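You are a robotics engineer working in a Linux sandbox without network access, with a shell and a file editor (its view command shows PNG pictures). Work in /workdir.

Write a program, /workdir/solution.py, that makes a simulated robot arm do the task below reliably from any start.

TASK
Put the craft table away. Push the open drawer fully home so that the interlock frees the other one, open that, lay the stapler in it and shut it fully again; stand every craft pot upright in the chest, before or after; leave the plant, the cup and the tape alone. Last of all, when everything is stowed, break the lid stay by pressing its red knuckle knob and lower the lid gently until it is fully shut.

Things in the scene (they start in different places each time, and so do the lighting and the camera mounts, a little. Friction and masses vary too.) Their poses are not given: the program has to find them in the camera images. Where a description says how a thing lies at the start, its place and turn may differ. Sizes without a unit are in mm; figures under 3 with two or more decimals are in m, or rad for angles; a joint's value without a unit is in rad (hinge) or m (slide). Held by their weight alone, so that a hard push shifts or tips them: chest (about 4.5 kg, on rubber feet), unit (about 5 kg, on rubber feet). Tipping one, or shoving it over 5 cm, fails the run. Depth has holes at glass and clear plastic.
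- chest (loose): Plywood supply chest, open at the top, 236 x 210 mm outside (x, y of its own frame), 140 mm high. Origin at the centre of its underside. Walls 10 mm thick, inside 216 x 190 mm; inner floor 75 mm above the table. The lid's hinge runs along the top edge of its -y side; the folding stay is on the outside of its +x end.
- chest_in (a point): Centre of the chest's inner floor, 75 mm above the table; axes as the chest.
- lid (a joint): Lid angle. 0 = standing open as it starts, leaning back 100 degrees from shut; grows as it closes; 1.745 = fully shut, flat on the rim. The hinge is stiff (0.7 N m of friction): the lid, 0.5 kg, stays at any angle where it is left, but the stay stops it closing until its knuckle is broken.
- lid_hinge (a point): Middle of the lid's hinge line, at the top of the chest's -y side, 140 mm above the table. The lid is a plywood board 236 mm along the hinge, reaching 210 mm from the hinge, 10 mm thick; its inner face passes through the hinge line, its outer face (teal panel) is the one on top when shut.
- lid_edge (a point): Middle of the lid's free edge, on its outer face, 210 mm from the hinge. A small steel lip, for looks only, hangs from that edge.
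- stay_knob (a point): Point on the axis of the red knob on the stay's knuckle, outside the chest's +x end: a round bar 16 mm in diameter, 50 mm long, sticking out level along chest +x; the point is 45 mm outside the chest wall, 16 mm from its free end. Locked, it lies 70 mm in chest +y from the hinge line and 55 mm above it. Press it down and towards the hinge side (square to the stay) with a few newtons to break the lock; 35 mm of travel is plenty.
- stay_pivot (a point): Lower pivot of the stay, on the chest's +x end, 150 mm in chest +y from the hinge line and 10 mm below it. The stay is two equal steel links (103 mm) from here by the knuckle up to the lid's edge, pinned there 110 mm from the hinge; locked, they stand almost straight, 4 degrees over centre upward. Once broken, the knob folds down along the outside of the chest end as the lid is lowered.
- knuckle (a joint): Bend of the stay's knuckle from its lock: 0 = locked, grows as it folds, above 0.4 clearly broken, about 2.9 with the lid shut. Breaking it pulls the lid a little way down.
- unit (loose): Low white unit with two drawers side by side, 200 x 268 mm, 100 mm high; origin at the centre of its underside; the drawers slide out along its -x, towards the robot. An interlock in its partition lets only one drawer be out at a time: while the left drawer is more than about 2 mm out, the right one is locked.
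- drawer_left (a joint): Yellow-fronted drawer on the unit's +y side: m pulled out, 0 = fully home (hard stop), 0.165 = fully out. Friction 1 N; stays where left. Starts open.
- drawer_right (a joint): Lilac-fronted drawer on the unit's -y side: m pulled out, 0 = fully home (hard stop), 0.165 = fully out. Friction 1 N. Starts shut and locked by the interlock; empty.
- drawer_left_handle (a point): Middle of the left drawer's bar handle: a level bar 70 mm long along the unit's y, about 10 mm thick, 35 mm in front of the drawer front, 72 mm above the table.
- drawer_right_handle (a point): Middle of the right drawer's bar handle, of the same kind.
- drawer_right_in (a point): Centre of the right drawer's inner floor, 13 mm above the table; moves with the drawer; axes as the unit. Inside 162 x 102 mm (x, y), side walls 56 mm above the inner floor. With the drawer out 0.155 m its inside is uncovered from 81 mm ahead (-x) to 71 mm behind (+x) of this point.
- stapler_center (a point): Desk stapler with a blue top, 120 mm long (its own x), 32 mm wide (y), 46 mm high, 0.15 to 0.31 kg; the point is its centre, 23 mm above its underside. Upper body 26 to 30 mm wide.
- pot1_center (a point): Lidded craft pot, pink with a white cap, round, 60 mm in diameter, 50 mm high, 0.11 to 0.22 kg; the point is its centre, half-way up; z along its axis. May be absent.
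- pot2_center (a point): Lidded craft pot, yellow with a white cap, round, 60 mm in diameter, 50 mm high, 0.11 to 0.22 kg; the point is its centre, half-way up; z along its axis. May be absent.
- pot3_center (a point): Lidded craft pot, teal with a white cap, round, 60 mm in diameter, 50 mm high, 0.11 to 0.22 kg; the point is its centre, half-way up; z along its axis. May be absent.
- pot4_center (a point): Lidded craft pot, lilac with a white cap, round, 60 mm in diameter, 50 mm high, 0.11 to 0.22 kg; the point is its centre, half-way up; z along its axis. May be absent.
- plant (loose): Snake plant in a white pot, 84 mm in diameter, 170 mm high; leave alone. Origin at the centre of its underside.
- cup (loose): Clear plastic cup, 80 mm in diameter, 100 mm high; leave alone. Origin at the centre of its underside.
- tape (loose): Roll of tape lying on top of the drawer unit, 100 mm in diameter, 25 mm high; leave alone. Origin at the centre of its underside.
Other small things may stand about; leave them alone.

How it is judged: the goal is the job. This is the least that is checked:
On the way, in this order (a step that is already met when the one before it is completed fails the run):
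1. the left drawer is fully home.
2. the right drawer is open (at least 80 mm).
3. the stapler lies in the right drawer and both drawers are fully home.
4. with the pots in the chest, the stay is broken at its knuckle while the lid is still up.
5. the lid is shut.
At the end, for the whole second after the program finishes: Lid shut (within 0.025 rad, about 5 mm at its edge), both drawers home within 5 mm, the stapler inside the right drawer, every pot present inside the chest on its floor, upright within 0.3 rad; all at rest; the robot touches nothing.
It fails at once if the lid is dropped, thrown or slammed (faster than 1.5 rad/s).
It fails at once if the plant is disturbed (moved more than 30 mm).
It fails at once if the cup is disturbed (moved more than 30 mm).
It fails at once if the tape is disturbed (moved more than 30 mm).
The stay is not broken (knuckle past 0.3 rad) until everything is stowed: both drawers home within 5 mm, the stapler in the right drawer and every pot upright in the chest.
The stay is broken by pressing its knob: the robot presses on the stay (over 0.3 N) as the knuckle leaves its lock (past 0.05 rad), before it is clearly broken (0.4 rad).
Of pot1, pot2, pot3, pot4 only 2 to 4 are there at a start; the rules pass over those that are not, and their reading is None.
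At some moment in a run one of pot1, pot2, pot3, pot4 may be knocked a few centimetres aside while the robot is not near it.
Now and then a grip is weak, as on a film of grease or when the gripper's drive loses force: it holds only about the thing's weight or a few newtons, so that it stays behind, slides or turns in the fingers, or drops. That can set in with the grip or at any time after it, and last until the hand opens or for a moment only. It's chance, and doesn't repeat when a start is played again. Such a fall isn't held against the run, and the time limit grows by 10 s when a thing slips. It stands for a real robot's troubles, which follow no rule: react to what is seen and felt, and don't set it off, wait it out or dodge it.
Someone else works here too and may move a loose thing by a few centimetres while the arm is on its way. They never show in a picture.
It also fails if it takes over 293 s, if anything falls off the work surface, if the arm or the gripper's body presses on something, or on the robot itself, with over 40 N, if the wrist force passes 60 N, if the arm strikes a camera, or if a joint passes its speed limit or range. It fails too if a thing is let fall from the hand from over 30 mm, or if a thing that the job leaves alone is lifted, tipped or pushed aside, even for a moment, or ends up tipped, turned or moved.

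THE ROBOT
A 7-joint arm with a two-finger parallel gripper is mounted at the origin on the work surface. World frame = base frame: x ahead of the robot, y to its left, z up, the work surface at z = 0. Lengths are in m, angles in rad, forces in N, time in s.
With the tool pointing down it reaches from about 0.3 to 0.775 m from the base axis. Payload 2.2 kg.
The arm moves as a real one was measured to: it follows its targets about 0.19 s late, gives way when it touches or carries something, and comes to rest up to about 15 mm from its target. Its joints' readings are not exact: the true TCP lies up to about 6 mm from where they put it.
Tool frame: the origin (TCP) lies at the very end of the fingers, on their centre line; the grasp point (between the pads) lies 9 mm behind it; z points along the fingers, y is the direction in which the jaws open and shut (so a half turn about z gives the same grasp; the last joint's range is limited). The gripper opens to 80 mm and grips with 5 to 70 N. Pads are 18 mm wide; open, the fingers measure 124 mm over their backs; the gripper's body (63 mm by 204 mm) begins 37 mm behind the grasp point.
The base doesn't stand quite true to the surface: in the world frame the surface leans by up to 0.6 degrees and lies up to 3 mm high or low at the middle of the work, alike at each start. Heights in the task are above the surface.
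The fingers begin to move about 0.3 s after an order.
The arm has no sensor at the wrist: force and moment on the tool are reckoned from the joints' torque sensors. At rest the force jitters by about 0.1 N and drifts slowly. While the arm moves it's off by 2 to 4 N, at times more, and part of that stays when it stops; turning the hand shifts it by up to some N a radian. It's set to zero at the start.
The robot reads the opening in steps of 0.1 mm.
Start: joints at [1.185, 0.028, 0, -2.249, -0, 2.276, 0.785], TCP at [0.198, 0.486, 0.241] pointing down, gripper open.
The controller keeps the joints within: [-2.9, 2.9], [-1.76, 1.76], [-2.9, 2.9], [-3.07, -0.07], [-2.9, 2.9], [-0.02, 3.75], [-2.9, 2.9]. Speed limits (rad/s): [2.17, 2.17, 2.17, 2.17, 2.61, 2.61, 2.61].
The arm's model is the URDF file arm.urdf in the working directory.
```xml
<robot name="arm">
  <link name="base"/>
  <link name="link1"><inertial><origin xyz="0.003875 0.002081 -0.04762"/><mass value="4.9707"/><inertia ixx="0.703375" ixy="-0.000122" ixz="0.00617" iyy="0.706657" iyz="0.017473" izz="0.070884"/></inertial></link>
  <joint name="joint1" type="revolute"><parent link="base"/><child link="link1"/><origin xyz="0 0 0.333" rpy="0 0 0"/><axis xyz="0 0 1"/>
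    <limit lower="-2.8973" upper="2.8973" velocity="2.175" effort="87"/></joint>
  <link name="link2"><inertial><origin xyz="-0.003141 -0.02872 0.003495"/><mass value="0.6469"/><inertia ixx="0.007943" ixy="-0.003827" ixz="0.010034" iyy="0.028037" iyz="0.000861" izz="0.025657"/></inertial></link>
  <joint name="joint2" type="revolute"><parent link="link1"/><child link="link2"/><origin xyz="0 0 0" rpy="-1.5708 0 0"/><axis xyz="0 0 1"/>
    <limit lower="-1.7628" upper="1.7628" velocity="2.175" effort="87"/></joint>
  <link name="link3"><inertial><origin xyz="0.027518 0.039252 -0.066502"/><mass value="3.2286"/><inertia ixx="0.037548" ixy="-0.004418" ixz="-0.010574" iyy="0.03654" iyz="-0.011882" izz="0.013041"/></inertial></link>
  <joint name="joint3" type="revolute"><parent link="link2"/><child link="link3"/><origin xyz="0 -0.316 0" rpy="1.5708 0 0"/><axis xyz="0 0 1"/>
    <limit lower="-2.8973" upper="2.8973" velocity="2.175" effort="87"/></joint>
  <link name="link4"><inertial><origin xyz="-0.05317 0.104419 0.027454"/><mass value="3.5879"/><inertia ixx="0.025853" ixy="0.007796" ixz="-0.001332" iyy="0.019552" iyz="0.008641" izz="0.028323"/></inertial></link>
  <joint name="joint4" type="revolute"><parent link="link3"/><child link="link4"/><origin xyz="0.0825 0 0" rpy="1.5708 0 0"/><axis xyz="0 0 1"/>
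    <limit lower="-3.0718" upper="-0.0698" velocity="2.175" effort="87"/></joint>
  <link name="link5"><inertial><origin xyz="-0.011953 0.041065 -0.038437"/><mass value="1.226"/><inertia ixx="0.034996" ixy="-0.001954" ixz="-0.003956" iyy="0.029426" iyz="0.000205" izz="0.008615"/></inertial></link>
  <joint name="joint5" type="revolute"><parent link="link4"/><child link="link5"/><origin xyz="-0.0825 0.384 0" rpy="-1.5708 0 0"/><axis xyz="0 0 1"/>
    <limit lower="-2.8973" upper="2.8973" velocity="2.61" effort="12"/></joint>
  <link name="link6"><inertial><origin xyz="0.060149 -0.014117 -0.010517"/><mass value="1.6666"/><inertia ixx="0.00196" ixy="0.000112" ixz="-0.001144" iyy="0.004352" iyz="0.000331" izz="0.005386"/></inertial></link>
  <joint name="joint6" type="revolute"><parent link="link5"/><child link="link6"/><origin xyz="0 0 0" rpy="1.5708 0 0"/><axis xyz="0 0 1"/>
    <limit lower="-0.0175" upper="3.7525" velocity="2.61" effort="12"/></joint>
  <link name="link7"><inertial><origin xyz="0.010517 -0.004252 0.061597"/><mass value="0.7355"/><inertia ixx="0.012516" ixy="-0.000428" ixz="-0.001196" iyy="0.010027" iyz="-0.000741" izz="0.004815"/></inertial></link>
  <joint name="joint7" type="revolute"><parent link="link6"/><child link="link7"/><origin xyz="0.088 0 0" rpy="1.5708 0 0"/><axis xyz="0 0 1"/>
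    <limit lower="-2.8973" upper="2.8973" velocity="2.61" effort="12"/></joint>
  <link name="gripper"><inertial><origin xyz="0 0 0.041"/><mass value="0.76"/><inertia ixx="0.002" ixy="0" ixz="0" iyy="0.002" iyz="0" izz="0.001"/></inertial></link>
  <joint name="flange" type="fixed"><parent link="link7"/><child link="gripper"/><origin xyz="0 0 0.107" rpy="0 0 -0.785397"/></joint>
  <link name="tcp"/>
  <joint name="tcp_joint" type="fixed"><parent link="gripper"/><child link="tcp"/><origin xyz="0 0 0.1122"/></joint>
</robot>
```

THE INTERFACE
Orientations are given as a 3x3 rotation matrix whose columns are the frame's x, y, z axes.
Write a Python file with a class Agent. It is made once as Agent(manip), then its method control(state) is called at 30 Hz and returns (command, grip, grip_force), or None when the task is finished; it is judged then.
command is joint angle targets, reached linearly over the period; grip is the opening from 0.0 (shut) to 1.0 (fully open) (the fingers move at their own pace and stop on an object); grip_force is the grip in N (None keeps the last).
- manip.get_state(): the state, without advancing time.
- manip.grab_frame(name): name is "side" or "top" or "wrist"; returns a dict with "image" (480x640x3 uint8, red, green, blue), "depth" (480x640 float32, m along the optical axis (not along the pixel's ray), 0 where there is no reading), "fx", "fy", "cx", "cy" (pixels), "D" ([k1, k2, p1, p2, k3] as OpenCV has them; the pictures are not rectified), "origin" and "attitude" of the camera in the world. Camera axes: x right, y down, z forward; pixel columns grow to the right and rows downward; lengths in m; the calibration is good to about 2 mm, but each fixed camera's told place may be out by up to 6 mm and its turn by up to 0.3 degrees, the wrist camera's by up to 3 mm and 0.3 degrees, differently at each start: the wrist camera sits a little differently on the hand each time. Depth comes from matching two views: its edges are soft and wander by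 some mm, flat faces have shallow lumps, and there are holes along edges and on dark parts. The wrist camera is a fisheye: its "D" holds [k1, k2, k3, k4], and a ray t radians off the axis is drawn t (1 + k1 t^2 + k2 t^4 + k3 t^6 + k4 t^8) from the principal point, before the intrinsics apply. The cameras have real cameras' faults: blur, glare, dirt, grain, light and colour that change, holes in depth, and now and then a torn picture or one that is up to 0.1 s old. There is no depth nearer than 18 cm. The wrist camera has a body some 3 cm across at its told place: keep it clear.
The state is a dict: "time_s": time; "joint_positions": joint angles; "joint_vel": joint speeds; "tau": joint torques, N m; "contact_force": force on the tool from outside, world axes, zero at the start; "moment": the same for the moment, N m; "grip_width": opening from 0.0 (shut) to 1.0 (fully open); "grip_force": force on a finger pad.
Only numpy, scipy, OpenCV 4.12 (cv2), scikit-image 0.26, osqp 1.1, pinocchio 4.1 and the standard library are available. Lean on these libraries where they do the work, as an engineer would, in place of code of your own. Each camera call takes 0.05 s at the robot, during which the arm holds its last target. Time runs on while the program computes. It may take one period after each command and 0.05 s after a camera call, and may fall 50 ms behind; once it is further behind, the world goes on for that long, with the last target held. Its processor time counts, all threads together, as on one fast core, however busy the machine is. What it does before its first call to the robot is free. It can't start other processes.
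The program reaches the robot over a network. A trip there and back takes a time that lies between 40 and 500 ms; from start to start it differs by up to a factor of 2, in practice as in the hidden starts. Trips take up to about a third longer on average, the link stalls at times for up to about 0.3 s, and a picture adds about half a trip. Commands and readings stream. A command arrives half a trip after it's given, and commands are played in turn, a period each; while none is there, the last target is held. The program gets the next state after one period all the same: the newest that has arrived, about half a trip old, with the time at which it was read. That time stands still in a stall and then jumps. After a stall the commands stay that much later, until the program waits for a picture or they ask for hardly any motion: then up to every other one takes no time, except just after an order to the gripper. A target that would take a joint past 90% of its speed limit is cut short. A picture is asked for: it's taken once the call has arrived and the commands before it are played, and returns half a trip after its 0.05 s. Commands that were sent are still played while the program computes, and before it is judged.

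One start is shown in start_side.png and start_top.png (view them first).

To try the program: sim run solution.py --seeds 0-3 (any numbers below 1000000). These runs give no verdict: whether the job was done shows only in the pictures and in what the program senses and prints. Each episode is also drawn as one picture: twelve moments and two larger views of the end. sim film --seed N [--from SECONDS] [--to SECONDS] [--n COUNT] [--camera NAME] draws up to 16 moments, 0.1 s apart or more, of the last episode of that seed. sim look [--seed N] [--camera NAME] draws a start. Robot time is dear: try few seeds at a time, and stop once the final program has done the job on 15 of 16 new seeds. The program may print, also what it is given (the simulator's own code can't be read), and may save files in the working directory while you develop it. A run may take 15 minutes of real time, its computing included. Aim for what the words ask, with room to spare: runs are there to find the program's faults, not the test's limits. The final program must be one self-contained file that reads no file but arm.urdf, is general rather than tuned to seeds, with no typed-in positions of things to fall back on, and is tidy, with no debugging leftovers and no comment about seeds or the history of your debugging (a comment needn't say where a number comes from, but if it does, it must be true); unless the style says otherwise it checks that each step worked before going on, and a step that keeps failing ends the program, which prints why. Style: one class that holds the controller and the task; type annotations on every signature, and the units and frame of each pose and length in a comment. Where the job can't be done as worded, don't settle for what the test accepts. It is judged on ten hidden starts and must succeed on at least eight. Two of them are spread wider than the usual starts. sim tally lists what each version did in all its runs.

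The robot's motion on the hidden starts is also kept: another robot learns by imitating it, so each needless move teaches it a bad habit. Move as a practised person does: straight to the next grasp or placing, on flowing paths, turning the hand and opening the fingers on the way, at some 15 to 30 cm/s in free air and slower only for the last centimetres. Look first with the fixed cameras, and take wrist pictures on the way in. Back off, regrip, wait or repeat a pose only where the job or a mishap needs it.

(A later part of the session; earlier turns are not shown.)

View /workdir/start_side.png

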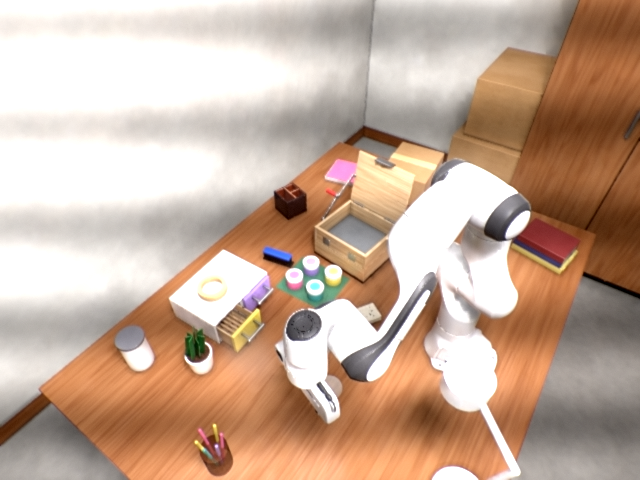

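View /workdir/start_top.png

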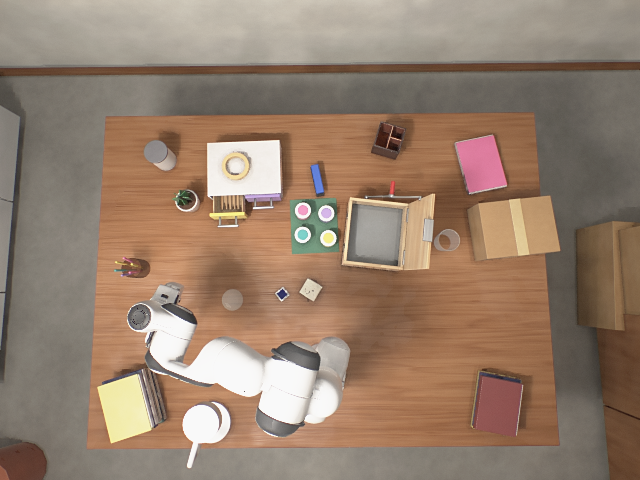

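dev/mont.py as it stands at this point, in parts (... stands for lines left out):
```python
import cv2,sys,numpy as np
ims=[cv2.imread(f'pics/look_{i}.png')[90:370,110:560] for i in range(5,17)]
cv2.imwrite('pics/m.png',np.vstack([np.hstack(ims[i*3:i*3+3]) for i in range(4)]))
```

```bash
cd /workdir; cat > solution.py <<'E'
"""Puts the craft table away: stapler into the drawer, pots into the chest, lid shut.

Lengths are in m, angles in rad, forces in N and times in s throughout.

table frame  x, y of the world; z is the height above the work surface.
place        [x, y, yaw] of a thing's own frame in the table frame.
pose         [x, y, z, yaw, pitch, roll] of the TCP in the table frame. With all angles 0 the
             fingers point down and the wrist camera is on the +x side; pitch swings the
             fingertips towards the camera's side, roll swings them to the left of it.
box          (x, y, half length, half width[, corner radius]), level, in a thing's own frame.
shape        level slices through a thing: (height, solid boxes, width of the free rim round them).
"""
from collections import deque
from typing import Any, Callable, Iterator, Optional, Sequence

import cv2
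import numpy as np
import pinocchio as pin
from scipy.spatial.transform import Rotation

Array = np.ndarray
Vector = Sequence[float] | Array
Shape = list[tuple[float, list[tuple[float, ...]], float]]
View = dict[str, Any]
Steps = Iterator[None]  # an action; it yields once a control period

PERIOD = 1 / 30
TRIES = 4

# Motion.
FAST, APPROACH, SLOW = 0.27, 0.16, 0.05  # m/s
ACCELERATION = 0.7  # m/s^2
METRIC = np.array([1, 1, 1, 0.15, 0.25, 0.25])  # m of path per m or rad of a pose
DELAY = 13  # periods from a command until its effect is read
YAW_RANGE = (-1.8, 3.3)  # of the hand, from the bearing of the TCP

# Hand; lengths in the tool frame.
OPEN = 0.08
GRIP_FORCE = 35.0
FINGER = 0.009  # half the width of a fingertip, along x
ROOM = 0.012  # clearance sought all round the hand

# The part of the table that is searched: its middle (a place) and its half sizes.
WORK, WORK_HALF = (0.53, 0.0, 0.0), (0.32, 0.6)

# Drawer unit; lengths in its own frame.
UNIT_TOP = (0.100, [(0, 0, 0.100, 0.134)], 0.02)
LEFT, RIGHT = 0.0655, -0.0655  # y of the drawers
HANDLE_X, HANDLE_RADIUS = -0.147, 0.005  # of the bar, drawer home
HOOK_X, HOOK_Z = -0.128, 0.060  # of the TCP between bar and front, drawer home
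DRAWER_X, DRAWER_FLOOR = -0.016, 0.013  # middle of the inner floor, drawer home
DRAWER_TRAVEL = 0.165

# Chest; lengths in its own frame.
CHEST_FLOOR, CHEST_RIM = 0.075, 0.140
CHEST_INSIDE = (0, 0, 0.108, 0.095)
CHEST_WALLS = [(0, 0.100, 0.118, 0.005), (0, -0.100, 0.118, 0.005),
               (0.113, 0, 0.005, 0.105), (-0.113, 0, 0.005, 0.105)]
CHEST: Shape = [(CHEST_FLOOR, [CHEST_INSIDE], 0.0), (CHEST_RIM, CHEST_WALLS, 0.02)]
SPOTS = [(0.044, -0.042), (-0.044, -0.042), (0.044, 0.044), (-0.044, 0.044)]  # for the pots
HINGE = np.array([0, -0.105, CHEST_RIM])
LID_OPEN, LID_LENGTH, LID_THICKNESS = 1.745, 0.210, 0.010
STAY_PIVOT, STAY_LINK = HINGE + [0.161, 0.150, -0.010], 0.103  # x is where the knob is pressed
KNOB, KNOB_RADIUS = HINGE + [0.161, 0.070, 0.055], 0.008  # locked

# Pots and stapler; heights from their undersides.
POT_RADIUS, POT_HEIGHT, POT_GRASP = 0.030, 0.050, 0.029
STAPLER_GRASP = 0.023
STAPLER: Shape = [(0.046, [(0, 0, 0.055, 0.0145)], 0.012)]


def transform(place: Vector) -> Array:
    """The homogeneous 3x3 matrix from the frame of `place` to the table frame."""
    c, s = np.cos(place[2]), np.sin(place[2])
    return np.array([[c, -s, place[0]], [s, c, place[1]], [0, 0, 1]])


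def to_table(place: Vector, points: Vector) -> Array:
    """Points ([..., 2] or [..., 3]) of the frame of `place`, in the table frame."""
    result = np.array(points, float)
    result[..., :2] = result[..., :2] @ transform(place)[:2, :2].T + place[:2]
    return result


def to_own(place: Vector, points: Vector) -> Array:
    """Points ([..., 2] or [..., 3]) of the table frame, in the frame of `place`."""
    result = np.array(points, float)
    result[..., :2] = (result[..., :2] - place[:2]) @ transform(place)[:2, :2]
    return result


def pose_at(place: Vector, point: Vector, yaw: float = 0.0, pitch: float = 0.0) -> Array:
    """The pose with the given point and yaw in the frame of `place`."""
    return np.r_[to_table(place, point), place[2] + yaw, pitch, 0.0]


def attitude(pose: Array) -> Array:
    """The rotation matrix of the tool frame at `pose`."""
    return pin.rpy.rpyToMatrix(np.pi + pose[5], -pose[4], pose[3])


def at_height(pose: Array, height: float) -> Array:
    """`pose` moved straight up or down to `height` above the table."""
    return np.r_[pose[:2], height, pose[3:]]


def backed_off(pose: Array, distance: float) -> Array:
    """`pose` drawn back by `distance` along the fingers."""
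    return np.r_[pose[:3] - distance * attitude(pose)[:, 2], pose[3:]]


def box_distance(points: Array, x: float, y: float, half_x: float, half_y: float,
                 radius: float = 0.0) -> Array:
    """Signed level distance of points from a box in the same frame, negative inside."""
    dx = abs(points[..., 0] - x) - half_x + radius
    dy = abs(points[..., 1] - y) - half_y + radius
    outside = np.hypot(np.maximum(dx, 0), np.maximum(dy, 0))
    return outside + np.minimum(np.maximum(dx, dy), 0) - radius


def outline(shape: Shape, place: Vector) -> Array:
    """Points (table frame) along the edges of all the slices of a thing."""
    points = []
    for height, boxes, _ in shape:
        for x, y, half_x, half_y, *rounded in boxes:
            angle = np.linspace(0, 2 * np.pi, 8 * int(1 + (half_x + half_y) / 0.012) + 1)
            edge = np.c_[np.cos(angle), np.sin(angle)]
            if not rounded:
                edge /= abs(edge).max(axis=1, keepdims=True)
            points.append(np.c_[edge * (half_x, half_y) + (x, y), np.full(len(edge), height)])
    return to_table(place, np.vstack(points))


def pot_shape(floor: float) -> Shape:
    """An upright pot on a floor at that height above the table."""
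    return [(floor + POT_HEIGHT, [(0, 0, POT_RADIUS, POT_RADIUS, POT_RADIUS)], 0.012)]


def drawer_shape(*drawers: tuple[float, float]) -> Shape:
    """Fronts and handles, in the unit's frame, of drawers given as (y, how far out)."""
    fronts = [(-0.106 - out, y, 0.006, 0.063) for y, out in drawers]
    bars = [(HANDLE_X - out, y, HANDLE_RADIUS, 0.039) for y, out in drawers]
    posts = [(-0.129 - out, y + side, 0.017, 0.004) for y, out in drawers for side in (-0.029, 0.029)]
    return [(0.092, fronts, 0.012), (0.076, bars + posts, 0.010)]


def unit_shape(right_out: float) -> Shape:
    """The unit with its left drawer home and its right one `right_out` out."""
    shape = [UNIT_TOP] + drawer_shape((LEFT, 0.0), (RIGHT, right_out))
    if right_out > 0.02:
        walls = [(-0.1 - right_out / 2, RIGHT + side, right_out / 2, 0.002) for side in (-0.053, 0.053)]
        shape.append((0.069, walls, 0.012))
    return shape


def lid_point(opening: float, radius: float, depth: float) -> Array:
    """The point (chest frame) `radius` from the hinge and `depth` out from the lid's inner face."""
    c, s = np.cos(opening), np.sin(opening)
    return HINGE + [0, radius * c - depth * s, radius * s + depth * c]


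def evidence(views: list[View], height: float, grid: Array, size: tuple[int, int]) -> Array:
    """A level slice of the scene: 1 where it shows a surface, -1 where it is seen through, else 0.

    `grid` takes (column, row, 1) to (x, y, 1) in the table frame.
    """
    lift = np.array([[1, 0, 0], [0, 1, 0], [0, 0, height], [0, 0, 1]])
    total = np.zeros(size[::-1], np.float32)
    for view in views:
        above = view["heights"] - height
        seen = (abs(above) <= view["noise"]).astype(np.float32) - (above < -view["noise"])
        total += cv2.warpPerspective(seen, view["projection"] @ lift @ grid, size,
                                     flags=cv2.INTER_LINEAR | cv2.WARP_INVERSE_MAP)
    return np.clip(total, -1, 1)


def match(views: list[View], shape: Shape, guess: Vector, reach: tuple[float, float],
          turns: Vector, cell: float) -> Array:
    """Agreement (-1 to 1) of the views with a shape, indexed [turn, y, x] and centred on `guess`.

    The shape is shifted up to `reach` along the x and y of `guess`, in steps of `cell`.
    """
    extent = max(np.hypot(abs(box[0]) + box[2], abs(box[1]) + box[3]) + rim
                 for _, boxes, rim in shape for box in boxes)
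    n = int(extent / cell) + 1
    nx, ny = (n + round(r / cell) for r in reach)
    grid = transform(guess) @ [[cell, 0, -nx * cell], [0, cell, -ny * cell], [0, 0, 1]]
    cells = np.dstack(np.meshgrid(*[np.arange(-n, n + 1, dtype=np.float32) * cell] * 2))
    scores = 0.0
    for height, boxes, rim in shape:
        distance = np.min([box_distance(cells, *box) for box in boxes], axis=0)
        template = (np.clip(-2 * distance / cell, -1, 1) * (distance < rim)).astype(np.float32)
        for part in (template > 0, template < 0):
            template[part] /= 2 * len(shape) * abs(template[part].sum())
        scene = evidence(views, height, grid, (2 * nx + 1, 2 * ny + 1))
        turned = (cv2.warpAffine(template, cv2.getRotationMatrix2D((n, n), -np.degrees(turn), 1),
                                 template.shape) for turn in turns)
        scores = scores + np.array([cv2.matchTemplate(scene, t, cv2.TM_CCORR) for t in turned])
    return scores


def peak(scores: Array) -> Array:
    """Where an array is largest, in fractions of a cell from its centre."""
    index = np.array(np.unravel_index(scores.argmax(), scores.shape))
    result = index - (np.array(scores.shape) - 1) / 2
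    for axis, step in enumerate(np.eye(scores.ndim, dtype=int)):
        if 0 < index[axis] < scores.shape[axis] - 1:
            before, top, after = (scores[tuple(index + k * step)] for k in (-1, 0, 1))
            result[axis] += (after - before) / (2 * (2 * top - before - after) + 1e-9)
    return result


def locate(views: list[View], shape: Shape, guess: Vector, reach: tuple[float, float],
           turn: float, cell: float) -> tuple[Array, float]:
    """The place within `reach` and `turn` of `guess` where a shape fits best, and how well."""
    size = max(max(abs(box[0]) + box[2], abs(box[1]) + box[3]) for _, boxes, _ in shape for box in boxes)
    step = 1.5 * cell / size
    count = int(np.ceil(turn / step))
    scores = match(views, shape, guess, reach, np.arange(-count, count + 1) * step, cell)
    turned, y, x = peak(scores)
    return np.r_[to_table(guess, (x * cell, y * cell)), guess[2] + turned * step], float(scores.max())


def track(view: View, shape: Shape, guess: Vector, turn: float, cell: float) -> tuple[Array, float]:
    """Like `locate`, for a thing that may have been moved a few centimetres: coarse, then fine."""
    rough, _ = locate([view], shape, guess, (0.06, 0.06), turn, 2.5 * cell)
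    return locate([view], shape, rough, (3 * cell, 3 * cell), 0.025, cell)


def find_pots(views: list[View], floor: float, middle: Vector, reach: tuple[float, float],
              known: list[Array], cell: float) -> list[Array]:
    """The upright pots on a floor ([x, y], table frame): those seen, and known ones out of sight."""
    scores = match(views, pot_shape(floor), middle, reach, [0.0], cell)[0]
    centre = (np.array(scores.shape[::-1]) - 1) / 2
    seen = []
    while scores.max() > 0.6:
        offset = peak(scores)[::-1]
        seen.append(to_table(middle, offset * cell))
        cv2.circle(scores, np.rint(centre + offset).astype(int).tolist(), int(0.045 / cell), -1, -1)
    hidden = []
    for pot in known:
        patch = np.array([[0.004, 0, pot[0] - 0.016], [0, 0.004, pot[1] - 0.016], [0, 0, 1]])
        gone = evidence(views, floor + POT_HEIGHT, patch, (9, 9)).mean() < -0.6
        if not gone and all(np.linalg.norm(pot - other) > 0.05 for other in seen):
            hidden.append(pot)
    return seen + hidden


def clearance(pose: Array, width: float, obstacles: Array) -> float:
    """Least distance of points (table frame) from the hand, `width` open, on its way in to `pose`."""
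    points = (obstacles - pose[:3]) @ attitude(pose)
    # Fingertips, finger roots, body, camera and wrist: (box, z of its lower end), tool frame.
    parts = [((0, 0, 0.010, width / 2 + 0.015), 0.0), ((0, 0, 0.012, width / 2 + 0.023), -0.018),
             ((0, 0, 0.032, 0.102), -0.046), ((0.060, 0.007, 0.028, 0.018), -0.074),
             ((0, 0, 0.055, 0.055, 0.055), -0.110)]
    return min(np.maximum(box_distance(points, *box), points[:, 2] - end).min(initial=1.0)
               for box, end in parts)


def roomiest(poses: list[Array], costs: Vector, width: float, obstacles: Array) -> Array:
    """The cheapest of the poses that leaves the hand room, or else the one that leaves it most."""
    near = obstacles[np.linalg.norm(obstacles[:, :2] - poses[0][:2], axis=1) < 0.22]
    best, most = poses[0], -np.inf
    for index in np.argsort(costs):
        room = clearance(poses[index], width, near)
        if room >= ROOM:
            return poses[index]
        if room > most:
            best, most = poses[index], room
    return best


def trajectory(waypoints: list[Array], speed: float, blend: float, slow_end: float) -> Array:
    """Poses, one a period, from rest to rest along waypoints with their corners rounded.

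    Rounding begins at most `blend` from a corner; the last `slow_end` of the way is taken slowly.
    """
    corners = [waypoints[0]]
    for point in waypoints[1:]:
        if np.linalg.norm((point - corners[-1]) * METRIC) > 5e-4:
            corners.append(point)
    if len(corners) == 1:
        return np.array(waypoints[-1:])
    path = [corners[0]]
    u = np.linspace(0, 1, 16)[:, None]
    for i in range(1, len(corners) - 1):
        ends = []
        for j in (i - 1, i + 1):
            leg = corners[j] - corners[i]
            share = 0.9 if j in (0, len(corners) - 1) else 0.49
            ends.append(corners[i] + leg * min(share, blend / np.linalg.norm(leg * METRIC)))
        path.extend((1 - u) ** 2 * ends[0] + 2 * u * (1 - u) * corners[i] + u ** 2 * ends[1])
    path = np.array(path + [corners[-1]])
    along = np.r_[0, np.cumsum(np.linalg.norm(np.diff(path, axis=0) * METRIC, axis=1))]
    s, ds = np.linspace(0, along[-1], max(5, int(along[-1] / 0.003)), retstep=True)
    path = np.column_stack([np.interp(s, along, column) for column in path.T])
    bend = np.linalg.norm(np.diff(path * METRIC, 2, axis=0), axis=1) / ds ** 2
    limit = np.r_[0, np.minimum(speed ** 2, 1.5 * ACCELERATION / (bend + 1e-9)), 0]  # of speed^2
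    limit = np.where(s > s[-1] - slow_end, np.minimum(limit, SLOW ** 2), limit)
    v = np.sqrt((limit + 2 * ACCELERATION * abs(s[:, None] - s)).min(axis=1))
    t = np.r_[0, np.cumsum(2 * ds / (v[1:] + v[:-1]))]
    ticks = np.linspace(0, t[-1], int(t[-1] / PERIOD) + 2)[1:]
    return np.column_stack([np.interp(ticks, t, column) for column in path.T])


class Agent:
    """The controller and the task. A step that goes wrong raises RuntimeError and is tried again."""

    def __init__(self, manip: Any) -> None:
        cv2.setNumThreads(1)
        self.manip = manip
        self.model = pin.buildModelFromUrdf("arm.urdf")
        self.data = self.model.createData()
        self.tcp = self.model.getFrameId("tcp")
        self.lenses: dict[str, tuple[Array, Array, Array]] = {}
        self.surface = np.zeros(3)  # its world z is surface . [x, y, 1]

        self.state = manip.get_state()
        self.fresh = True  # whether the state is newer than the one before
        self.joints = np.array(self.state["joint_positions"])  # as commanded
        self.goal = np.zeros(6)  # pose the hand is meant to have
        self.goal = self.measured()
        self.trim = np.zeros(6)  # added to the goal against friction and load
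        self.trimming = True
        self.recent: deque[Array] = deque(maxlen=2 * DELAY)  # [goal, trim] of each period
        self.grip = OPEN  # commanded opening
        self.held = 0.0  # width of the thing in the hand, 0 for none

        self.unit = self.chest = self.stapler = np.zeros(3)  # places
        self.left_out = self.right_out = 0.0  # how far the drawers are out
        self.pots: list[Array] = []  # [x, y], table frame, of those on the table
        self.stowed: list[Array] = []  # [x, y], chest frame, of those in the chest
        self.pot_count = 0
        self.clutter = np.zeros((0, 3))  # points on all other things, table frame
        self.script = self.task()

    # ---------------------------------------------------------------- control

    def control(self, state: dict[str, Any]) -> Optional[tuple[Array, float, float]]:
        """Advances the task by one period."""
        self.fresh = state["time_s"] > self.state["time_s"]
        self.state = state
        try:
            next(self.script)
        except StopIteration:
            return None
        except RuntimeError as error:
            print(f"Giving up: {error}")
            return None
        self.update_trim()
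        self.joints = self.solve(self.goal + self.trim)
        return self.joints, self.grip / OPEN, GRIP_FORCE

    def measured(self) -> Array:
        """The pose that the joint readings give."""
        pin.framesForwardKinematics(self.model, self.data, np.array(self.state["joint_positions"]))
        frame = self.data.oMf[self.tcp]
        x, y, z = frame.translation
        yaw, pitch, roll = Rotation.from_matrix(frame.rotation * [1, -1, -1]).as_euler("ZYX")
        yaw += 2 * np.pi * round((self.goal[3] - yaw) / (2 * np.pi))
        return np.array([x, y, z - self.surface @ (x, y, 1), yaw, -pitch, roll])

    def solve(self, pose: Array) -> Array:
        """Joint angles for `pose`, next to the last ones and with the elbow kept upright."""
        position = pose[:3] + [0, 0, self.surface @ (pose[0], pose[1], 1)]
        rotation = attitude(pose)
        q = self.joints
        for _ in range(2):
            jacobian = pin.computeFrameJacobian(self.model, self.data, q, self.tcp, pin.LOCAL_WORLD_ALIGNED)
            frame = pin.updateFramePlacement(self.model, self.data, self.tcp)
            error = np.r_[position - frame.translation, pin.log3(rotation @ frame.rotation.T)]
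            upright = -0.04 * q[2] * np.eye(7)[2]
            damped = jacobian @ jacobian.T + 1e-4 * np.eye(6)
            q = q + upright + jacobian.T @ np.linalg.solve(damped, error - jacobian @ upright)
        step = q - self.joints
        step /= max(1.0, (abs(step) / (0.85 * PERIOD * self.model.velocityLimit)).max())
        return np.clip(self.joints + step, self.model.lowerPositionLimit + 0.04,
                       self.model.upperPositionLimit - 0.04)

    def update_trim(self) -> None:
        """Learns how far the arm stays from its targets, from the recent goal that it is nearest."""
        self.recent.appendleft(np.array([self.goal, self.trim]))
        if not (self.trimming and self.fresh and len(self.recent) == self.recent.maxlen):
            return
        goals, trims = np.array(self.recent).transpose(1, 0, 2)
        errors = goals - self.measured()
        ages = np.arange(len(goals))
        cost = np.linalg.norm(errors * METRIC, axis=1) + 2e-4 * abs(ages - DELAY)
        age = DELAY - 4 + cost[DELAY - 4:].argmin()
        if np.linalg.norm((goals[age] - goals[age - 1]) * METRIC) < 1.1 * APPROACH * PERIOD:
            self.trim = self.trim + 0.1 * (trims[age] + errors[age] - self.trim)
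            self.trim = np.clip(self.trim, -0.012 / METRIC, 0.012 / METRIC)

    def width(self) -> float:
        """The measured opening of the fingers."""
        return self.state["grip_width"] * OPEN

    def move(self, waypoints: list[Array], speed: float = FAST, blend: float = 0.07,
             slow_end: float = 0.0, grip: Optional[float] = None, limit: float = 22.0,
             touch: float = 0.0) -> Steps:
        """Flows through the waypoints (poses), setting the fingers to `grip` once under way.

        Fails if the force changes by `limit` or the thing in the hand is lost. Contact is expected
        over the last `touch` of the way.
        """
        start, force = self.goal, np.array(self.state["contact_force"])
        poses = trajectory([start] + waypoints, speed, blend, slow_end)
        remaining = np.cumsum(np.linalg.norm(np.diff(poses[:, :3], axis=0, append=poses[-1:, :3]), axis=1)[::-1])[::-1]
        pressed = 0
        for index, pose in enumerate(poses):
            self.goal = pose
            self.trimming = index > DELAY * (not self.trimming) and remaining[index] >= touch
            if grip is not None and (np.linalg.norm(pose[:3] - start[:3]) > 0.04 or index == len(poses) - 1):
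                self.grip = grip
            yield
            self.check_hold()
            pressed = pressed + 1 if np.linalg.norm(self.state["contact_force"] - force) > limit else 0
            if pressed >= 3:
                self.goal, self.trimming = self.measured(), False
                raise RuntimeError("the hand met something")

    def check_hold(self) -> None:
        """Fails if the fingers have closed on where the held thing was."""
        if self.held and self.width() < 0.6 * self.held:
            self.held = 0.0
            raise RuntimeError("it slipped from the fingers")

    def settle(self, within: float = 0.0) -> Steps:
        """Waits until the hand is `within` that distance of its goal, or has stopped short."""
        trail = []
        while np.linalg.norm((self.measured() - self.goal)[:3]) > within:
            if self.fresh:
                trail.append(self.measured()[:3])
            if len(trail) > 45 or len(trail) > 8 and np.linalg.norm(trail[-1] - trail[-4]) < 8e-4:
                return
            yield
            self.check_hold()

    def grasp(self, narrowest: float, widest: float) -> Steps:
        """Closes the fingers on a thing whose width must lie in that range."""
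        yield from self.settle(0.007)
        if self.measured()[2] - self.goal[2] > 0.012:
            raise RuntimeError("a finger landed on something")
        self.grip, self.trimming = 0.0, False
        widths = []
        while len(widths) < 60:
            yield
            if self.fresh:
                widths.append(self.width())
            if len(widths) > 10 and self.state["grip_force"] > 1 and widths[-3] - widths[-1] < 5e-4:
                break
        if not narrowest < self.width() < widest:
            yield from self.release(OPEN)
            raise RuntimeError("the grasp missed")
        self.held = self.width()

    def release(self, width: float) -> Steps:
        """Opens the fingers to `width` and waits until they have let go."""
        loose = min(self.width() + 0.003, width - 0.001)
        self.grip, self.held = width, 0.0
        for _ in range(60):
            if self.width() > loose:
                return
            yield
        raise RuntimeError("the fingers do not open")

    def push_to_stop(self, lead_in: list[Array], stop: Array, direction: Array, speed: float,
                     touch: float) -> Steps:
        """Moves on past the pose `stop` along `direction` (table frame) until it is held back there.

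        Contact is expected over the last `touch` of the way.
        """
        force = np.array(self.state["contact_force"])
        for beyond in (0.010, 0.018):
            goal = stop + np.r_[beyond * direction, 0, 0, 0]
            yield from self.move(lead_in + [goal], speed, 0.03, 0.025, touch=touch + beyond, limit=18.0)
            yield from self.settle()
            behind = (self.goal - self.measured())[:3] @ direction
            resistance = (force - self.state["contact_force"]) @ direction
            self.note('push', behind, resistance, (self.measured() - stop)[:3] @ direction)
            if behind + resistance / 1000 > 0.011:
                if (stop - self.measured())[:3] @ direction > 0.008:
                    raise RuntimeError("it stopped short")
                return
            lead_in = []
        raise RuntimeError("no stop was felt")

    def note(self, *a: Any) -> None:
        pass

    # ------------------------------------------------------------- perception

    def look(self, camera: str) -> View:
        """Takes a depth picture, rectifies it and refers it to the work surface that it shows."""
        frame = self.manip.grab_frame(camera)
        self.recent.extend([np.array([self.goal, self.trim])] * self.recent.maxlen)
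        wrist = camera == "wrist"
        if camera not in self.lenses:
            raw = np.array([[frame["fx"], 0, frame["cx"]], [0, frame["fy"], frame["cy"]], [0, 0, 1]])
            pinhole = raw @ np.diag([0.8, 0.8, 1]) if wrist else raw
            rectify = cv2.fisheye.initUndistortRectifyMap if wrist else cv2.initUndistortRectifyMap
            maps = rectify(raw, np.array(frame["D"]), np.eye(3), pinhole, (640, 480), cv2.CV_32FC1)
            pixels = np.dstack([*np.meshgrid(np.arange(640), np.arange(480)), np.ones((480, 640))])
            rays = (pixels @ np.linalg.inv(pinhole).T).astype(np.float32)
            self.lenses[camera] = pinhole, np.dstack(maps), rays
        pinhole, lookup, rays = self.lenses[camera]
        depth = cv2.remap(cv2.medianBlur(frame["depth"], 3), lookup, None, cv2.INTER_NEAREST)
        depth[depth <= 0] = np.nan
        rotation, origin = np.array(frame["attitude"]), np.array(frame["origin"])
        points = cv2.transform(rays * depth[..., None], np.c_[rotation, origin])
        noise = 0.0045 if wrist else 0.016

        sample = points[::6, ::6].reshape(-1, 3)
        sample = sample[(abs(sample[:, 2]) < 0.03) & (box_distance(sample, *WORK[:2], *WORK_HALF) < 0.1)]
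        surface = self.surface
        if len(sample) > 200:
            basis = np.c_[sample[:, :2], np.ones(len(sample))]
            surface = surface + [0, 0, np.percentile(sample[:, 2] - basis @ surface, 35)]
            for gate in (1.5, 1.0, 0.7):
                misfit = sample[:, 2] - basis @ surface
                flat = abs(misfit) < gate * noise
                normal = basis[flat].T @ basis[flat] + np.diag([0.1, 0.1, 1e-6])
                surface = surface + np.linalg.solve(normal, basis[flat].T @ misfit[flat])
        points[..., 2] -= points[..., 0] * surface[0] + points[..., 1] * surface[1] + surface[2]
        to_world = np.eye(4)
        to_world[2] = surface[0], surface[1], 1, surface[2]
        if wrist:
            self.goal = self.goal - np.eye(6)[2] * ((surface - self.surface) @ (*self.goal[:2], 1))
            self.surface = surface
            self.recent.extend([np.array([self.goal, self.trim])] * self.recent.maxlen)
        return {"points": points, "heights": points[..., 2].copy(), "noise": noise,
                "projection": pinhole @ np.c_[rotation.T, -rotation.T @ origin] @ to_world}

    def survey(self) -> Steps:
        """Finds everything with the fixed cameras."""
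        views = [self.look("top"), self.look("side")]
        places = []
        for name, shape, turn, cell, least in (("unit", [UNIT_TOP], 0.75, 0.008, 0.55),
                                               ("chest", CHEST, 0.75, 0.008, 0.35),
                                               ("stapler", STAPLER, np.pi / 2, 0.005, 0.45)):
            rough, score = locate(views, shape, WORK, WORK_HALF, turn, cell)
            self.note(name, rough, score)
            if score < least:
                raise RuntimeError(f"the {name} is not to be seen")
            places.append(locate(views, shape, rough, (0.012, 0.012), 0.05, 0.003)[0])
        self.unit, self.chest, self.stapler = places
        half_out = np.r_[to_table(self.unit, (-DRAWER_TRAVEL / 2, 0)), self.unit[2]]
        drawer, _ = locate(views, drawer_shape((LEFT, 0.0)), half_out, (DRAWER_TRAVEL / 2, 0.006), 0, 0.003)
        self.left_out = -to_own(self.unit, drawer[:2])[0]
        self.pots = find_pots(views, 0.0, WORK, WORK_HALF, [], 0.004)
        self.pot_count = len(self.pots)
        self.note('survey', self.unit, self.chest, self.stapler, self.left_out, self.pots)

        points = views[0]["points"].reshape(-1, 3)
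        points = points[(points[:, 2] > 0.03) & (points[:, 2] < 0.22)]
        on_unit = box_distance(to_own(self.unit, points), -0.06, 0, 0.16, 0.134) < 0.02
        known = on_unit & (points[:, 2] < 0.118)
        known |= box_distance(to_own(self.unit, points), -0.21, LEFT, 0.11, 0.063) < 0.02
        known |= box_distance(to_own(self.chest, points), 0.03, -0.02, 0.15, 0.125) < 0.02
        known |= box_distance(to_own(self.stapler, points), 0, 0, 0.06, 0.016) < 0.025
        for pot in self.pots:
            known |= np.linalg.norm(points[:, :2] - pot, axis=1) < POT_RADIUS + 0.025
        self.clutter = points[~known]
        yield

    def see_pots(self, view: View) -> None:
        """Brings the list of pots on the table up to date from a wrist view."""
        self.pots = find_pots([view], 0.0, (*self.goal[:2], 0), (0.2, 0.2), self.pots, 0.003)
        self.note('pots', self.pots)

    def see_unit(self, view: View, shape: Shape) -> None:
        """Corrects the unit's place from a wrist view."""
        place, score = track(view, shape, self.unit, 0.1, 0.002)
        self.note('unit', place, score)
        if score < 0.25:
            raise RuntimeError("the unit is not where it was")
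        self.unit = place

    def see_chest(self, view: View) -> None:
        """Corrects the chest's place, and those of the pots in it, from a wrist view."""
        place, score = track(view, CHEST, self.chest, 0.1, 0.0025)
        self.note('chest', place, score)
        if score < 0.2:
            raise RuntimeError("the chest is not where it was")
        self.chest = place
        known = [to_table(place, pot) for pot in self.stowed]
        found = find_pots([view], CHEST_FLOOR, place, (0.085, 0.072), known, 0.003)
        self.stowed = [to_own(place, pot) for pot in found]
        self.note('stowed', self.stowed)

    def obstacles(self, pots: list[Array], stapler: bool) -> Array:
        """Points (table frame) on the furniture, the clutter, these pots and perhaps the stapler."""
        lid = [(point[2], [(0, point[1], 0.118, 0.001)], 0.0)
               for point in (lid_point(LID_OPEN, r, 0.0) for r in np.linspace(0, LID_LENGTH, 6))]
        stay = [(point[2] + KNOB_RADIUS, [(0.126, point[1], 0.006, 0.008)], 0.0)
                for point in np.linspace(STAY_PIVOT, lid_point(LID_OPEN, 0.11, 0.0), 12)]
        points = [self.clutter, outline(unit_shape(self.right_out), self.unit),
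                  outline(CHEST[1:] + lid + stay, self.chest)]
        points += [outline(pot_shape(0.0), (*pot, 0)) for pot in pots]
        if stapler:
            points.append(outline([(0.046, [(0, 0, 0.064, 0.016)], 0.0)], self.stapler))
        return np.vstack(points)

    # ------------------------------------------------------------------- task

    def task(self) -> Steps:
        """The whole job."""
        yield from self.attempt("finding the things", self.survey)
        yield from self.attempt("shutting the left drawer", self.shut_left_drawer)
        while self.pots_before_drawer():
            yield from self.attempt("clearing the drawer's way", lambda: self.stow_pot(self.pots_before_drawer()))
        yield from self.attempt("opening the right drawer", self.open_right_drawer)
        yield from self.attempt("stowing the stapler", self.stow_stapler)
        yield from self.attempt("shutting the right drawer", self.shut_right_drawer)
        while self.pots:
            yield from self.attempt("stowing a pot", lambda: self.stow_pot(self.pots))
        yield from self.attempt("checking the chest", self.check_chest)
        yield from self.attempt("breaking the stay", self.break_stay)
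        yield from self.attempt("lowering the lid", self.lower_lid)
        print("The table is put away.")

    def attempt(self, name: str, step: Callable[[], Steps]) -> Steps:
        """Carries out a step, again if it goes wrong, and fails if it keeps doing so."""
        for _ in range(TRIES):
            self.note('STEP', name)
            try:
                yield from step()
                return
            except RuntimeError as error:
                print(f"{self.state['time_s']:.1f} s, {name}: {error}")
        raise RuntimeError(f"{name} failed {TRIES} times")

    def travel(self, pose: Array, grip: Optional[float] = None, via: Sequence[Array] = ()) -> Steps:
        """Goes to a pose above things: first out along the fingers, as far up as the way needs."""
        line = np.linspace(self.goal[:2], pose[:2], 20)
        near_chest = box_distance(to_own(self.chest, line), 0, 0, 0.118, 0.105).min() < 0.05
        height = (0.18 if near_chest else 0.14) + (0.03 if self.held else 0.0)
        rise = max(0.0, min(height, pose[2]) - self.goal[2])
        yield from self.move([backed_off(self.goal, rise), *via, pose], grip=grip)

    def shut_left_drawer(self) -> Steps:
        """Pushes the left drawer home by its handle, with the fingers shut."""
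        home = HANDLE_X - HANDLE_RADIUS - FINGER  # x of the TCP, unit frame
        y = LEFT - 0.02  # off the middle, to keep the hand within the unit's side
        yield from self.travel(pose_at(self.unit, (HANDLE_X - self.left_out + 0.01, y, 0.23)), grip=0.0)
        view = self.look("wrist")
        guess = np.r_[to_table(self.unit, (HANDLE_X - self.left_out, LEFT)), self.unit[2]]
        handle, score = track(view, drawer_shape((0.0, HANDLE_X)), guess, 0.1, 0.0015)
        self.note('left', handle, score)
        if score < 0.4:
            raise RuntimeError("its handle is not to be seen")
        self.unit = np.r_[to_table(handle, (self.left_out - HANDLE_X, -LEFT)), handle[2]]
        self.see_unit(view, [UNIT_TOP] + drawer_shape((RIGHT, 0.0)))
        self.left_out = HANDLE_X - to_own(self.unit, handle[:2])[0]
        self.see_pots(view)

        start = pose_at(self.unit, (home - self.left_out - 0.025, y, HOOK_Z))
        stop = pose_at(self.unit, (home, y, HOOK_Z))
        inward = transform(self.unit)[:, 0]
        yield from self.push_to_stop([at_height(start, 0.13), start], stop, inward, APPROACH, self.left_out)
        self.left_out = 0.0

    def pots_before_drawer(self) -> list[Array]:
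        """The pots that the right drawer would run into."""
        swept = (-0.1 - DRAWER_TRAVEL / 2 - 0.026, RIGHT, DRAWER_TRAVEL / 2 + 0.026, 0.063)
        return [pot for pot in self.pots if box_distance(to_own(self.unit, pot), *swept) < POT_RADIUS + 0.008]

    def open_right_drawer(self) -> Steps:
        """Hooks the shut fingers behind the right handle and draws the drawer out to its stop."""
        outward = -transform(self.unit)[:, 0]
        if self.goal[2] < 0.08 and np.linalg.norm(to_own(self.unit, self.goal[:2]) - (HANDLE_X, LEFT)) < 0.04:
            eased = self.goal + np.r_[0.018 * outward, 0, 0, 0]
            way = [eased, at_height(eased, 0.125)]
        else:
            yield from self.travel(pose_at(self.unit, (HOOK_X - self.right_out, RIGHT, 0.21)), grip=0.0)
            self.see_unit(self.look("wrist"), unit_shape(self.right_out))
            way = []
        hook = pose_at(self.unit, (HOOK_X - self.right_out, RIGHT, HOOK_Z))
        yield from self.move(way + [at_height(hook, 0.135), hook], APPROACH, 0.03, 0.04, limit=12.0 + 10 * len(way))
        yield from self.settle(0.008)
        self.note('hook', self.measured() - hook)
        if self.measured()[2] > HOOK_Z + 0.01:
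            raise RuntimeError("the fingers did not get behind the handle")
        stop = pose_at(self.unit, (HANDLE_X + HANDLE_RADIUS + FINGER - DRAWER_TRAVEL, RIGHT, HOOK_Z))
        yield from self.push_to_stop([], stop, -transform(self.unit)[:, 0], APPROACH, DRAWER_TRAVEL)
        self.right_out = DRAWER_TRAVEL
        self.goal = pose_at(self.unit, (HOOK_X - DRAWER_TRAVEL - 0.003, RIGHT, HOOK_Z + 0.001))

    def stapler_grasp(self) -> Array:
        """A grasp pose across the stapler, leant sideways as little as its neighbours allow."""
        bearing = np.arctan2(self.stapler[1], self.stapler[0])
        yaws = [yaw for yaw in self.stapler[2] + np.pi * np.arange(-2, 3)
                if YAW_RANGE[0] < yaw - bearing < YAW_RANGE[1]]
        poses = [np.array([*self.stapler[:2], STAPLER_GRASP, yaw, 0, roll])
                 for yaw in yaws for roll in np.linspace(-0.5, 0.5, 21)]
        costs = [abs(pose[5]) + 0.3 * abs(pose[3] - self.unit[2]) for pose in poses]
        return roomiest(poses, costs, 0.06, self.obstacles(self.pots, False))

    def stow_stapler(self) -> Steps:
        """Picks the stapler up and lays it in the open drawer."""
        if not self.held:
            yield from self.travel(backed_off(self.stapler_grasp(), 0.16), grip=0.06)
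            view = self.look("wrist")
            place, score = track(view, STAPLER, self.stapler, 0.6, 0.0015)
            self.note('stapler', place, score)
            if score < 0.55:
                raise RuntimeError("the stapler is not where it was")
            self.stapler = place
            self.see_pots(view)
            grasp = self.stapler_grasp()
            self.note('grasp', grasp)
            yield from self.move([backed_off(grasp, 0.09), grasp], APPROACH, slow_end=0.03, limit=12.0)
            yield from self.grasp(0.02, 0.052)
            self.note('held', self.held, self.measured() - grasp)
        middle = DRAWER_X - DRAWER_TRAVEL - 0.006  # x, unit frame
        round_corner = pose_at(self.unit, (-0.15, -0.18, 0.19))
        yield from self.travel(pose_at(self.unit, (middle, RIGHT, 0.21)), via=[round_corner])
        self.see_unit(self.look("wrist"), unit_shape(DRAWER_TRAVEL))
        down = pose_at(self.unit, (middle, RIGHT, DRAWER_FLOOR + STAPLER_GRASP - 0.003))
        yield from self.move([at_height(down, 0.13), down], APPROACH, slow_end=0.025, limit=14.0, touch=0.01)
        yield from self.settle(0.007)
        self.note('down', self.measured() - down)
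        if self.measured()[2] > down[2] + 0.02:
            raise RuntimeError("the stapler did not reach the drawer's floor")
        yield from self.release(self.held + 0.014)

    def shut_right_drawer(self) -> Steps:
        """Pushes the right drawer home by its handle."""
        home = HANDLE_X - HANDLE_RADIUS - FINGER  # x of the TCP, unit frame
        start = pose_at(self.unit, (home - self.right_out - 0.02, RIGHT, HOOK_Z))
        yield from self.move([at_height(self.goal, 0.135), at_height(start, 0.135), start], blend=0.045, grip=0.0)
        stop = pose_at(self.unit, (home, RIGHT, HOOK_Z))
        inward = transform(self.unit)[:, 0]
        yield from self.push_to_stop([], stop, inward, APPROACH, self.right_out)
        self.right_out = 0.0
        self.goal = stop - np.r_[0.004 * inward, 0, 0, 0]

    def pot_grasp(self, pot: Array, wanted_yaw: float) -> Array:
        """A grasp pose on the pot at [x, y] (table frame) with room, turned least from a yaw."""
        bearing = np.arctan2(pot[1], pot[0])
        yaws = [yaw for yaw in wanted_yaw + np.arange(-40, 41) * 0.1 if YAW_RANGE[0] < yaw - bearing < YAW_RANGE[1]]
        poses = [np.array([*pot, POT_GRASP, yaw, 0, 0]) for yaw in yaws]
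        others = [other for other in self.pots if other is not pot]
        return roomiest(poses, abs(np.array(yaws) - wanted_yaw), OPEN, self.obstacles(others, True))

    def free_spot(self) -> Array:
        """Where the next pot goes: [x, y], chest frame, as near as may be to a corner spot."""
        grid = np.dstack(np.meshgrid(np.linspace(-0.048, 0.048, 25), np.linspace(-0.05, 0.056, 27))).reshape(-1, 2)
        room = np.full(len(grid), 0.008)
        for pot in self.stowed:
            offsets = grid - pot
            room = np.minimum(room, np.linalg.norm(offsets, axis=1) - 2 * POT_RADIUS)
            room = np.minimum(room, box_distance(offsets, 0, 0, POT_RADIUS + 0.015, 0.01) - POT_RADIUS)
        cost = np.min([np.linalg.norm(grid - spot, axis=1) + 0.012 * rank for rank, spot in enumerate(SPOTS)], axis=0)
        return grid[np.argmin(cost - 50 * room)]

    def stow_pot(self, pots: list[Array]) -> Steps:
        """Picks up the nearest of these pots and stands it in the chest."""
        if not self.held:
            pot = min(pots, key=lambda pot: np.linalg.norm(pot - self.goal[:2]))
            wanted_yaw = self.chest[2] + np.pi / 2
            yield from self.travel(at_height(self.pot_grasp(pot, wanted_yaw), 0.175), grip=OPEN)
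            self.see_pots(self.look("wrist"))
            pot = min(self.pots, key=lambda pot: np.linalg.norm(pot - self.goal[:2]))
            grasp = self.pot_grasp(pot, self.goal[3])
            self.note('grasp', grasp)
            yield from self.move([at_height(grasp, 0.11), grasp], APPROACH, slow_end=0.03, limit=12.0)
            yield from self.grasp(0.05, 0.068)
            self.note('held', self.held, self.measured() - grasp)
            self.pots = [other for other in self.pots if other is not pot]
        spot = self.free_spot()
        yield from self.travel(pose_at(self.chest, (0.6 * spot[0], 0.01 + 0.2 * spot[1], 0.25), np.pi / 2))
        self.see_chest(self.look("wrist"))
        spot = self.free_spot()
        down = pose_at(self.chest, (*spot, CHEST_FLOOR + POT_GRASP - 0.003), np.pi / 2)
        yield from self.move([at_height(down, 0.195), down], APPROACH, 0.04, 0.025, limit=14.0, touch=0.01)
        yield from self.settle(0.007)
        self.note('down', spot, self.measured() - down)
        if self.measured()[2] > down[2] + 0.025:
            raise RuntimeError("the pot did not reach the chest's floor")
        yield from self.release(self.held + 0.01)
        self.stowed.append(spot)

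    def check_chest(self) -> Steps:
        """Makes sure that every pot stands in the chest."""
        yield from self.travel(pose_at(self.chest, (0.06, -0.005, 0.26), np.pi / 2), grip=0.0)
        self.see_chest(self.look("wrist"))
        if len(self.stowed) < self.pot_count:
            raise RuntimeError("a pot is missing")

    def break_stay(self) -> Steps:
        """Presses the knob with the fingertips along its arc about the lower pivot."""
        locked = np.arctan2(KNOB[2] - STAY_PIVOT[2], STAY_PIVOT[1] - KNOB[1])  # slope of the lower link

        def pressing(travel: float) -> Array:
            """The pose that holds the knob `travel` along its arc."""
            slope = locked - travel / STAY_LINK
            knob = STAY_PIVOT + STAY_LINK * np.array([0, -np.cos(slope), np.sin(slope)])
            return backed_off(pose_at(self.chest, knob, np.pi / 2, -0.5), KNOB_RADIUS)

        way = [backed_off(pressing(0.0), 0.05), pressing(0.0), pressing(0.02), pressing(0.042)]
        yield from self.move(way, APPROACH, 0.03, 0.055, touch=0.045)
        yield from self.settle(0.007)
        self.note('pressed', self.measured() - self.goal)
        yield from self.move([backed_off(self.goal, 0.07), pose_at(self.chest, (0.12, -0.02, 0.33), np.pi / 2)])
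        points = to_own(self.chest, self.look("wrist")["points"][::2, ::2].reshape(-1, 3))
        knob = points[(box_distance(points, KNOB[0], KNOB[1], 0.014, 0.045) < 0) & (points[:, 2] > 0.1)]
        self.note('knob', len(knob), np.percentile(knob[:, 2], 80) if len(knob) else 0)
        if len(knob) < 20 or np.percentile(knob[:, 2], 80) > KNOB[2] + KNOB_RADIUS - 0.018:
            raise RuntimeError("the knuckle is not clearly broken")

    def lower_lid(self) -> Steps:
        """Reaches over the lid and leads it down with the fingertips on its outer face."""

        def leading(opening: float) -> Array:
            """The pose that touches the lid when it is that far open."""
            return pose_at(self.chest, lid_point(opening, 0.187, LID_THICKNESS) - [0, FINGER, 0], np.pi / 2)

        behind = leading(LID_OPEN + 0.1)
        over = CHEST_RIM + LID_LENGTH + 0.035
        way = [at_height(pose_at(self.chest, (0.07, -0.07, 0), np.pi / 2), over), at_height(behind, over), behind]
        yield from self.move(way, blend=0.035)
        arc = [leading(opening) for opening in np.linspace(LID_OPEN, 0.1, 16)]
        yield from self.push_to_stop(arc, leading(0.0), np.array([0, 0, -1.0]), 0.1, 0.33)
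        yield from self.move([pose_at(self.chest, (0, 0.03, 0.27), np.pi / 2)])
        points = to_own(self.chest, self.look("wrist")["points"][::2, ::2].reshape(-1, 3))
        edge = points[(box_distance(points, 0, 0.08, 0.1, 0.012) < 0) & (points[:, 2] > 0.1)]
        self.note('lid', len(edge), np.median(edge[:, 2]))
        if len(edge) < 20 or np.median(edge[:, 2]) > CHEST_RIM + LID_THICKNESS + 0.003:
            raise RuntimeError("the lid is not shut")
E
cat > dev/dbg.py <<'E'
import sys, os, pickle, numpy as np
sys.path.insert(0,'/workdir')
import solution
np.set_printoptions(precision=4,suppress=True,linewidth=220)
class Spy:
    def __init__(s,m,a): s.m=m; s.a=a
    def get_state(s): return s.m.get_state()
    def grab_frame(s,n):
        f=s.m.grab_frame(n); a=s.a
        pickle.dump(('frame',n,a.state['time_s'],f,{k:getattr(a,k) for k in ('unit','chest','stapler','goal','surface','pots','stowed','left_out','right_out','held')}),a.out); a.out.flush(); return f
def fmt(x):
    if isinstance(x,(float,np.floating)): return '%.4f'%x
    if isinstance(x,list): return ' '.join(fmt(i) for i in x)
    return str(x)
class Agent(solution.Agent):
    def __init__(s,m):
        i=len([f for f in os.listdir('/workdir/data') if f.startswith('run')])
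        s.out=open('/workdir/data/run%03d.pkl'%i,'wb'); s.txt=open('/workdir/data/note%03d.txt'%i,'w'); print('log',i)
        super().__init__(Spy(m,s))
    def note(s,*a):
        print('%.1f'%s.state['time_s'],*[fmt(x) for x in a],file=s.txt,flush=True)
    def control(s,st):
        r=super().control(st)
        pickle.dump(('tick',st,s.joints,s.goal,s.trim,s.measured(),s.grip,s.trimming),s.out)
        if r is None: s.out.flush()
        return r
E
cat >> dev/util.py <<'E'
def load(i):
    T=[];F=[]
    with open('/workdir/data/run%03d.pkl'%i,'rb') as f:
        while True:
            try: r=pickle.load(f)
            except Exception: break
            (T if r[0]=='tick' else F).append(r[1:])
    return T,F
E
cat > dev/pl.py <<'E'
from util import *
import sys
T,F=load(int(sys.argv[1])); a,b=float(sys.argv[2]),float(sys.argv[3])
T=[x for x in T if a<=x[0]['time_s']<=b]
t=np.array([x[0]['time_s'] for x in T]);g=np.array([x[2] for x in T]);m=np.array([x[4] for x in T]);tr=np.array([x[3] for x in T])
plot(t,[('pos',np.c_[m[:,:3],g[:,:3]]),('ang',np.c_[m[:,3:],g[:,3:]]),('speed',np.r_[0,np.linalg.norm(np.diff(m[:,:3],axis=0),axis=1)/np.maximum(np.diff(t),.02)]),('err mm',np.clip((m-g)[:,:3]*1e3,-20,20)),('trim',tr*[1e3,1e3,1e3,150,250,250]),('F',[x[0]['contact_force'] for x in T]),('w',[[x[0]['grip_width']*80,x[5]*1e3,x[0]['grip_force']] for x in T])],'pics/m.png',H=170)
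E
cat > dev/fr.py <<'E'
from util import *
import sys
T,F=load(int(sys.argv[1])); a,b=float(sys.argv[2]),float(sys.argv[3]); ims=[]
for n,t,f,s in F:
    if not a<=t<=b: continue
    z=np.nan_to_num(cloud(f)[...,2],nan=-1)
    c=cv2.applyColorMap(np.clip((z+.01)/.22*255,0,255).astype(np.uint8),cv2.COLORMAP_TURBO); c[z==-1]=0
    im=np.hstack([f['image'][...,::-1],c]); cv2.putText(im,'%.1f'%t,(5,40),0,1.4,(0,0,255),3); ims.append(im)
if len(ims)>3:
    if len(ims)%2: ims.append(ims[0]*0)
    out=cv2.resize(np.vstack([np.hstack(ims[i:i+2]) for i in range(0,len(ims),2)]),None,fx=.6,fy=.6,interpolation=cv2.INTER_AREA)
else: out=np.vstack(ims)
cv2.imwrite('pics/m2.png',out)
E
time sim run dev/dbg.py --seeds 1; cat data/note000.txt
```

```text
seed 1: stopped at 44.72 s: the program stopped with an error, or used up its computing time (44.72 s, 0.81 s of it while the program computed)
  peaks (forces smoothed over 0.04 s; joint_speed as a share of its limit): {'wrist_N': 10.33, 'joint_speed': 0.64}; upsets: ['pot4 knocked at 40.9 s']
  printed:
    Traceback (most recent call last):
      File "/workdir/dev/dbg.py", line 23, in control
        r=super().control(st)
      File "/workdir/solution.py", line 344, in control
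        next(self.script)
        ~~~~^^^^^^^^^^^^^
      File "/workdir/solution.py", line 616, in task
        yield from self.attempt("stowing a pot", lambda: self.stow_pot(self.pots))
      File "/workdir/solution.py", line 627, in attempt
        yield from step()
      File "/workdir/solution.py", line 760, in stow_pot
        pot = min(pots, key=lambda pot: np.linalg.norm(pot - self.goal[:2]))
    ValueError: min() iterable argument is empty
    log 0
    7.4 s, opening the right drawer: the fingers did not get behind the handle
    20.8 s, stowing the stapler: the unit is not where it was
    44.7 s, stowing a pot: it slipped from the fingers
seed 1 drawn, picture: /workdir/pics/film_14_1.png
1 run
0.0 STEP finding the things
0.0 unit [ 0.6258  0.3761 -0.0121] 0.8454
0.0 chest [ 0.4447 -0.1954  0.138 ] 0.4590
0.0 stapler [0.6646 0.046  0.6684] 0.8184
0.0 survey [ 0.6262  0.3769 -0.0203] [ 0.4454 -0.194   0.1396] [0.6659 0.0471 0.6697] 0.0859 [0.4252 0.0853] [0.4358 0.0005]
0.5 STEP shutting the left drawer
1.9 left [ 0.4063  0.4381 -0.0272] 0.7937
1.9 unit [ 0.6366  0.3679 -0.0329] 0.4935
1.9 pots [0.4252 0.0853] [0.4358 0.0005]
4.8 push 0.0098 5.3740 0.0002
4.8 STEP opening the right drawer
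7.4 hook [-0.0072 -0.0021  0.0164  0.0008 -0.0042 -0.0037]
7.4 STEP opening the right drawer
8.4 unit [ 0.6403  0.3666 -0.0281] 0.5173
10.5 hook [-0.001  -0.0005  0.0072 -0.0008 -0.0008 -0.0008]
12.6 push 0.0093 1.1907 0.0007
13.1 push 0.0170 4.7740 0.0010
13.1 STEP stowing the stapler
15.5 stapler [0.6762 0.0319 0.6259] 0.8582
15.5 pots [0.4252 0.0853] [0.4358 0.0005]
15.5 grasp [0.6762 0.0319 0.023  0.6259 0.     0.    ]
18.4 held 0.0296 [0.0016 0.0004 0.0052 0.0013 0.0021 0.0019]
20.8 unit [ 0.6412  0.3664 -0.0289] 0.2474
20.8 STEP stowing the stapler
22.6 unit [ 0.6408  0.3666 -0.029 ] 0.2626
25.0 down [-0.0003 -0.0005  0.0108 -0.0011  0.0014  0.0029]
25.5 STEP shutting the right drawer
29.3 push 0.0105 6.9884 -0.0005
29.3 STEP stowing a pot
31.3 pots [0.4334 0.0742] [0.4358 0.0005]
31.3 grasp [0.4334 0.0742 0.029  1.7104 0.     0.    ]
34.2 held 0.0584 [ 0.      0.0004  0.0095 -0.0012  0.0009  0.0035]
36.3 chest [ 0.4518 -0.2109  0.1318] 0.3554
36.3 stowed 
38.5 down [ 0.044  -0.0418] [ 0.0065  0.0109  0.0209  0.0216  0.0023 -0.0102]
39.2 STEP stowing a pot
40.8 pots [ 0.4438 -0.011 ]
40.8 grasp [ 0.4438 -0.011   0.029   1.7026  0.      0.    ]
44.0 held 0.0588 [ 0.     -0.0001  0.0097  0.0014  0.0013  0.0018]
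44.7 STEP stowing a pot

real	3m6.477s
user	0m0.093s
sys	0m0.005s
```

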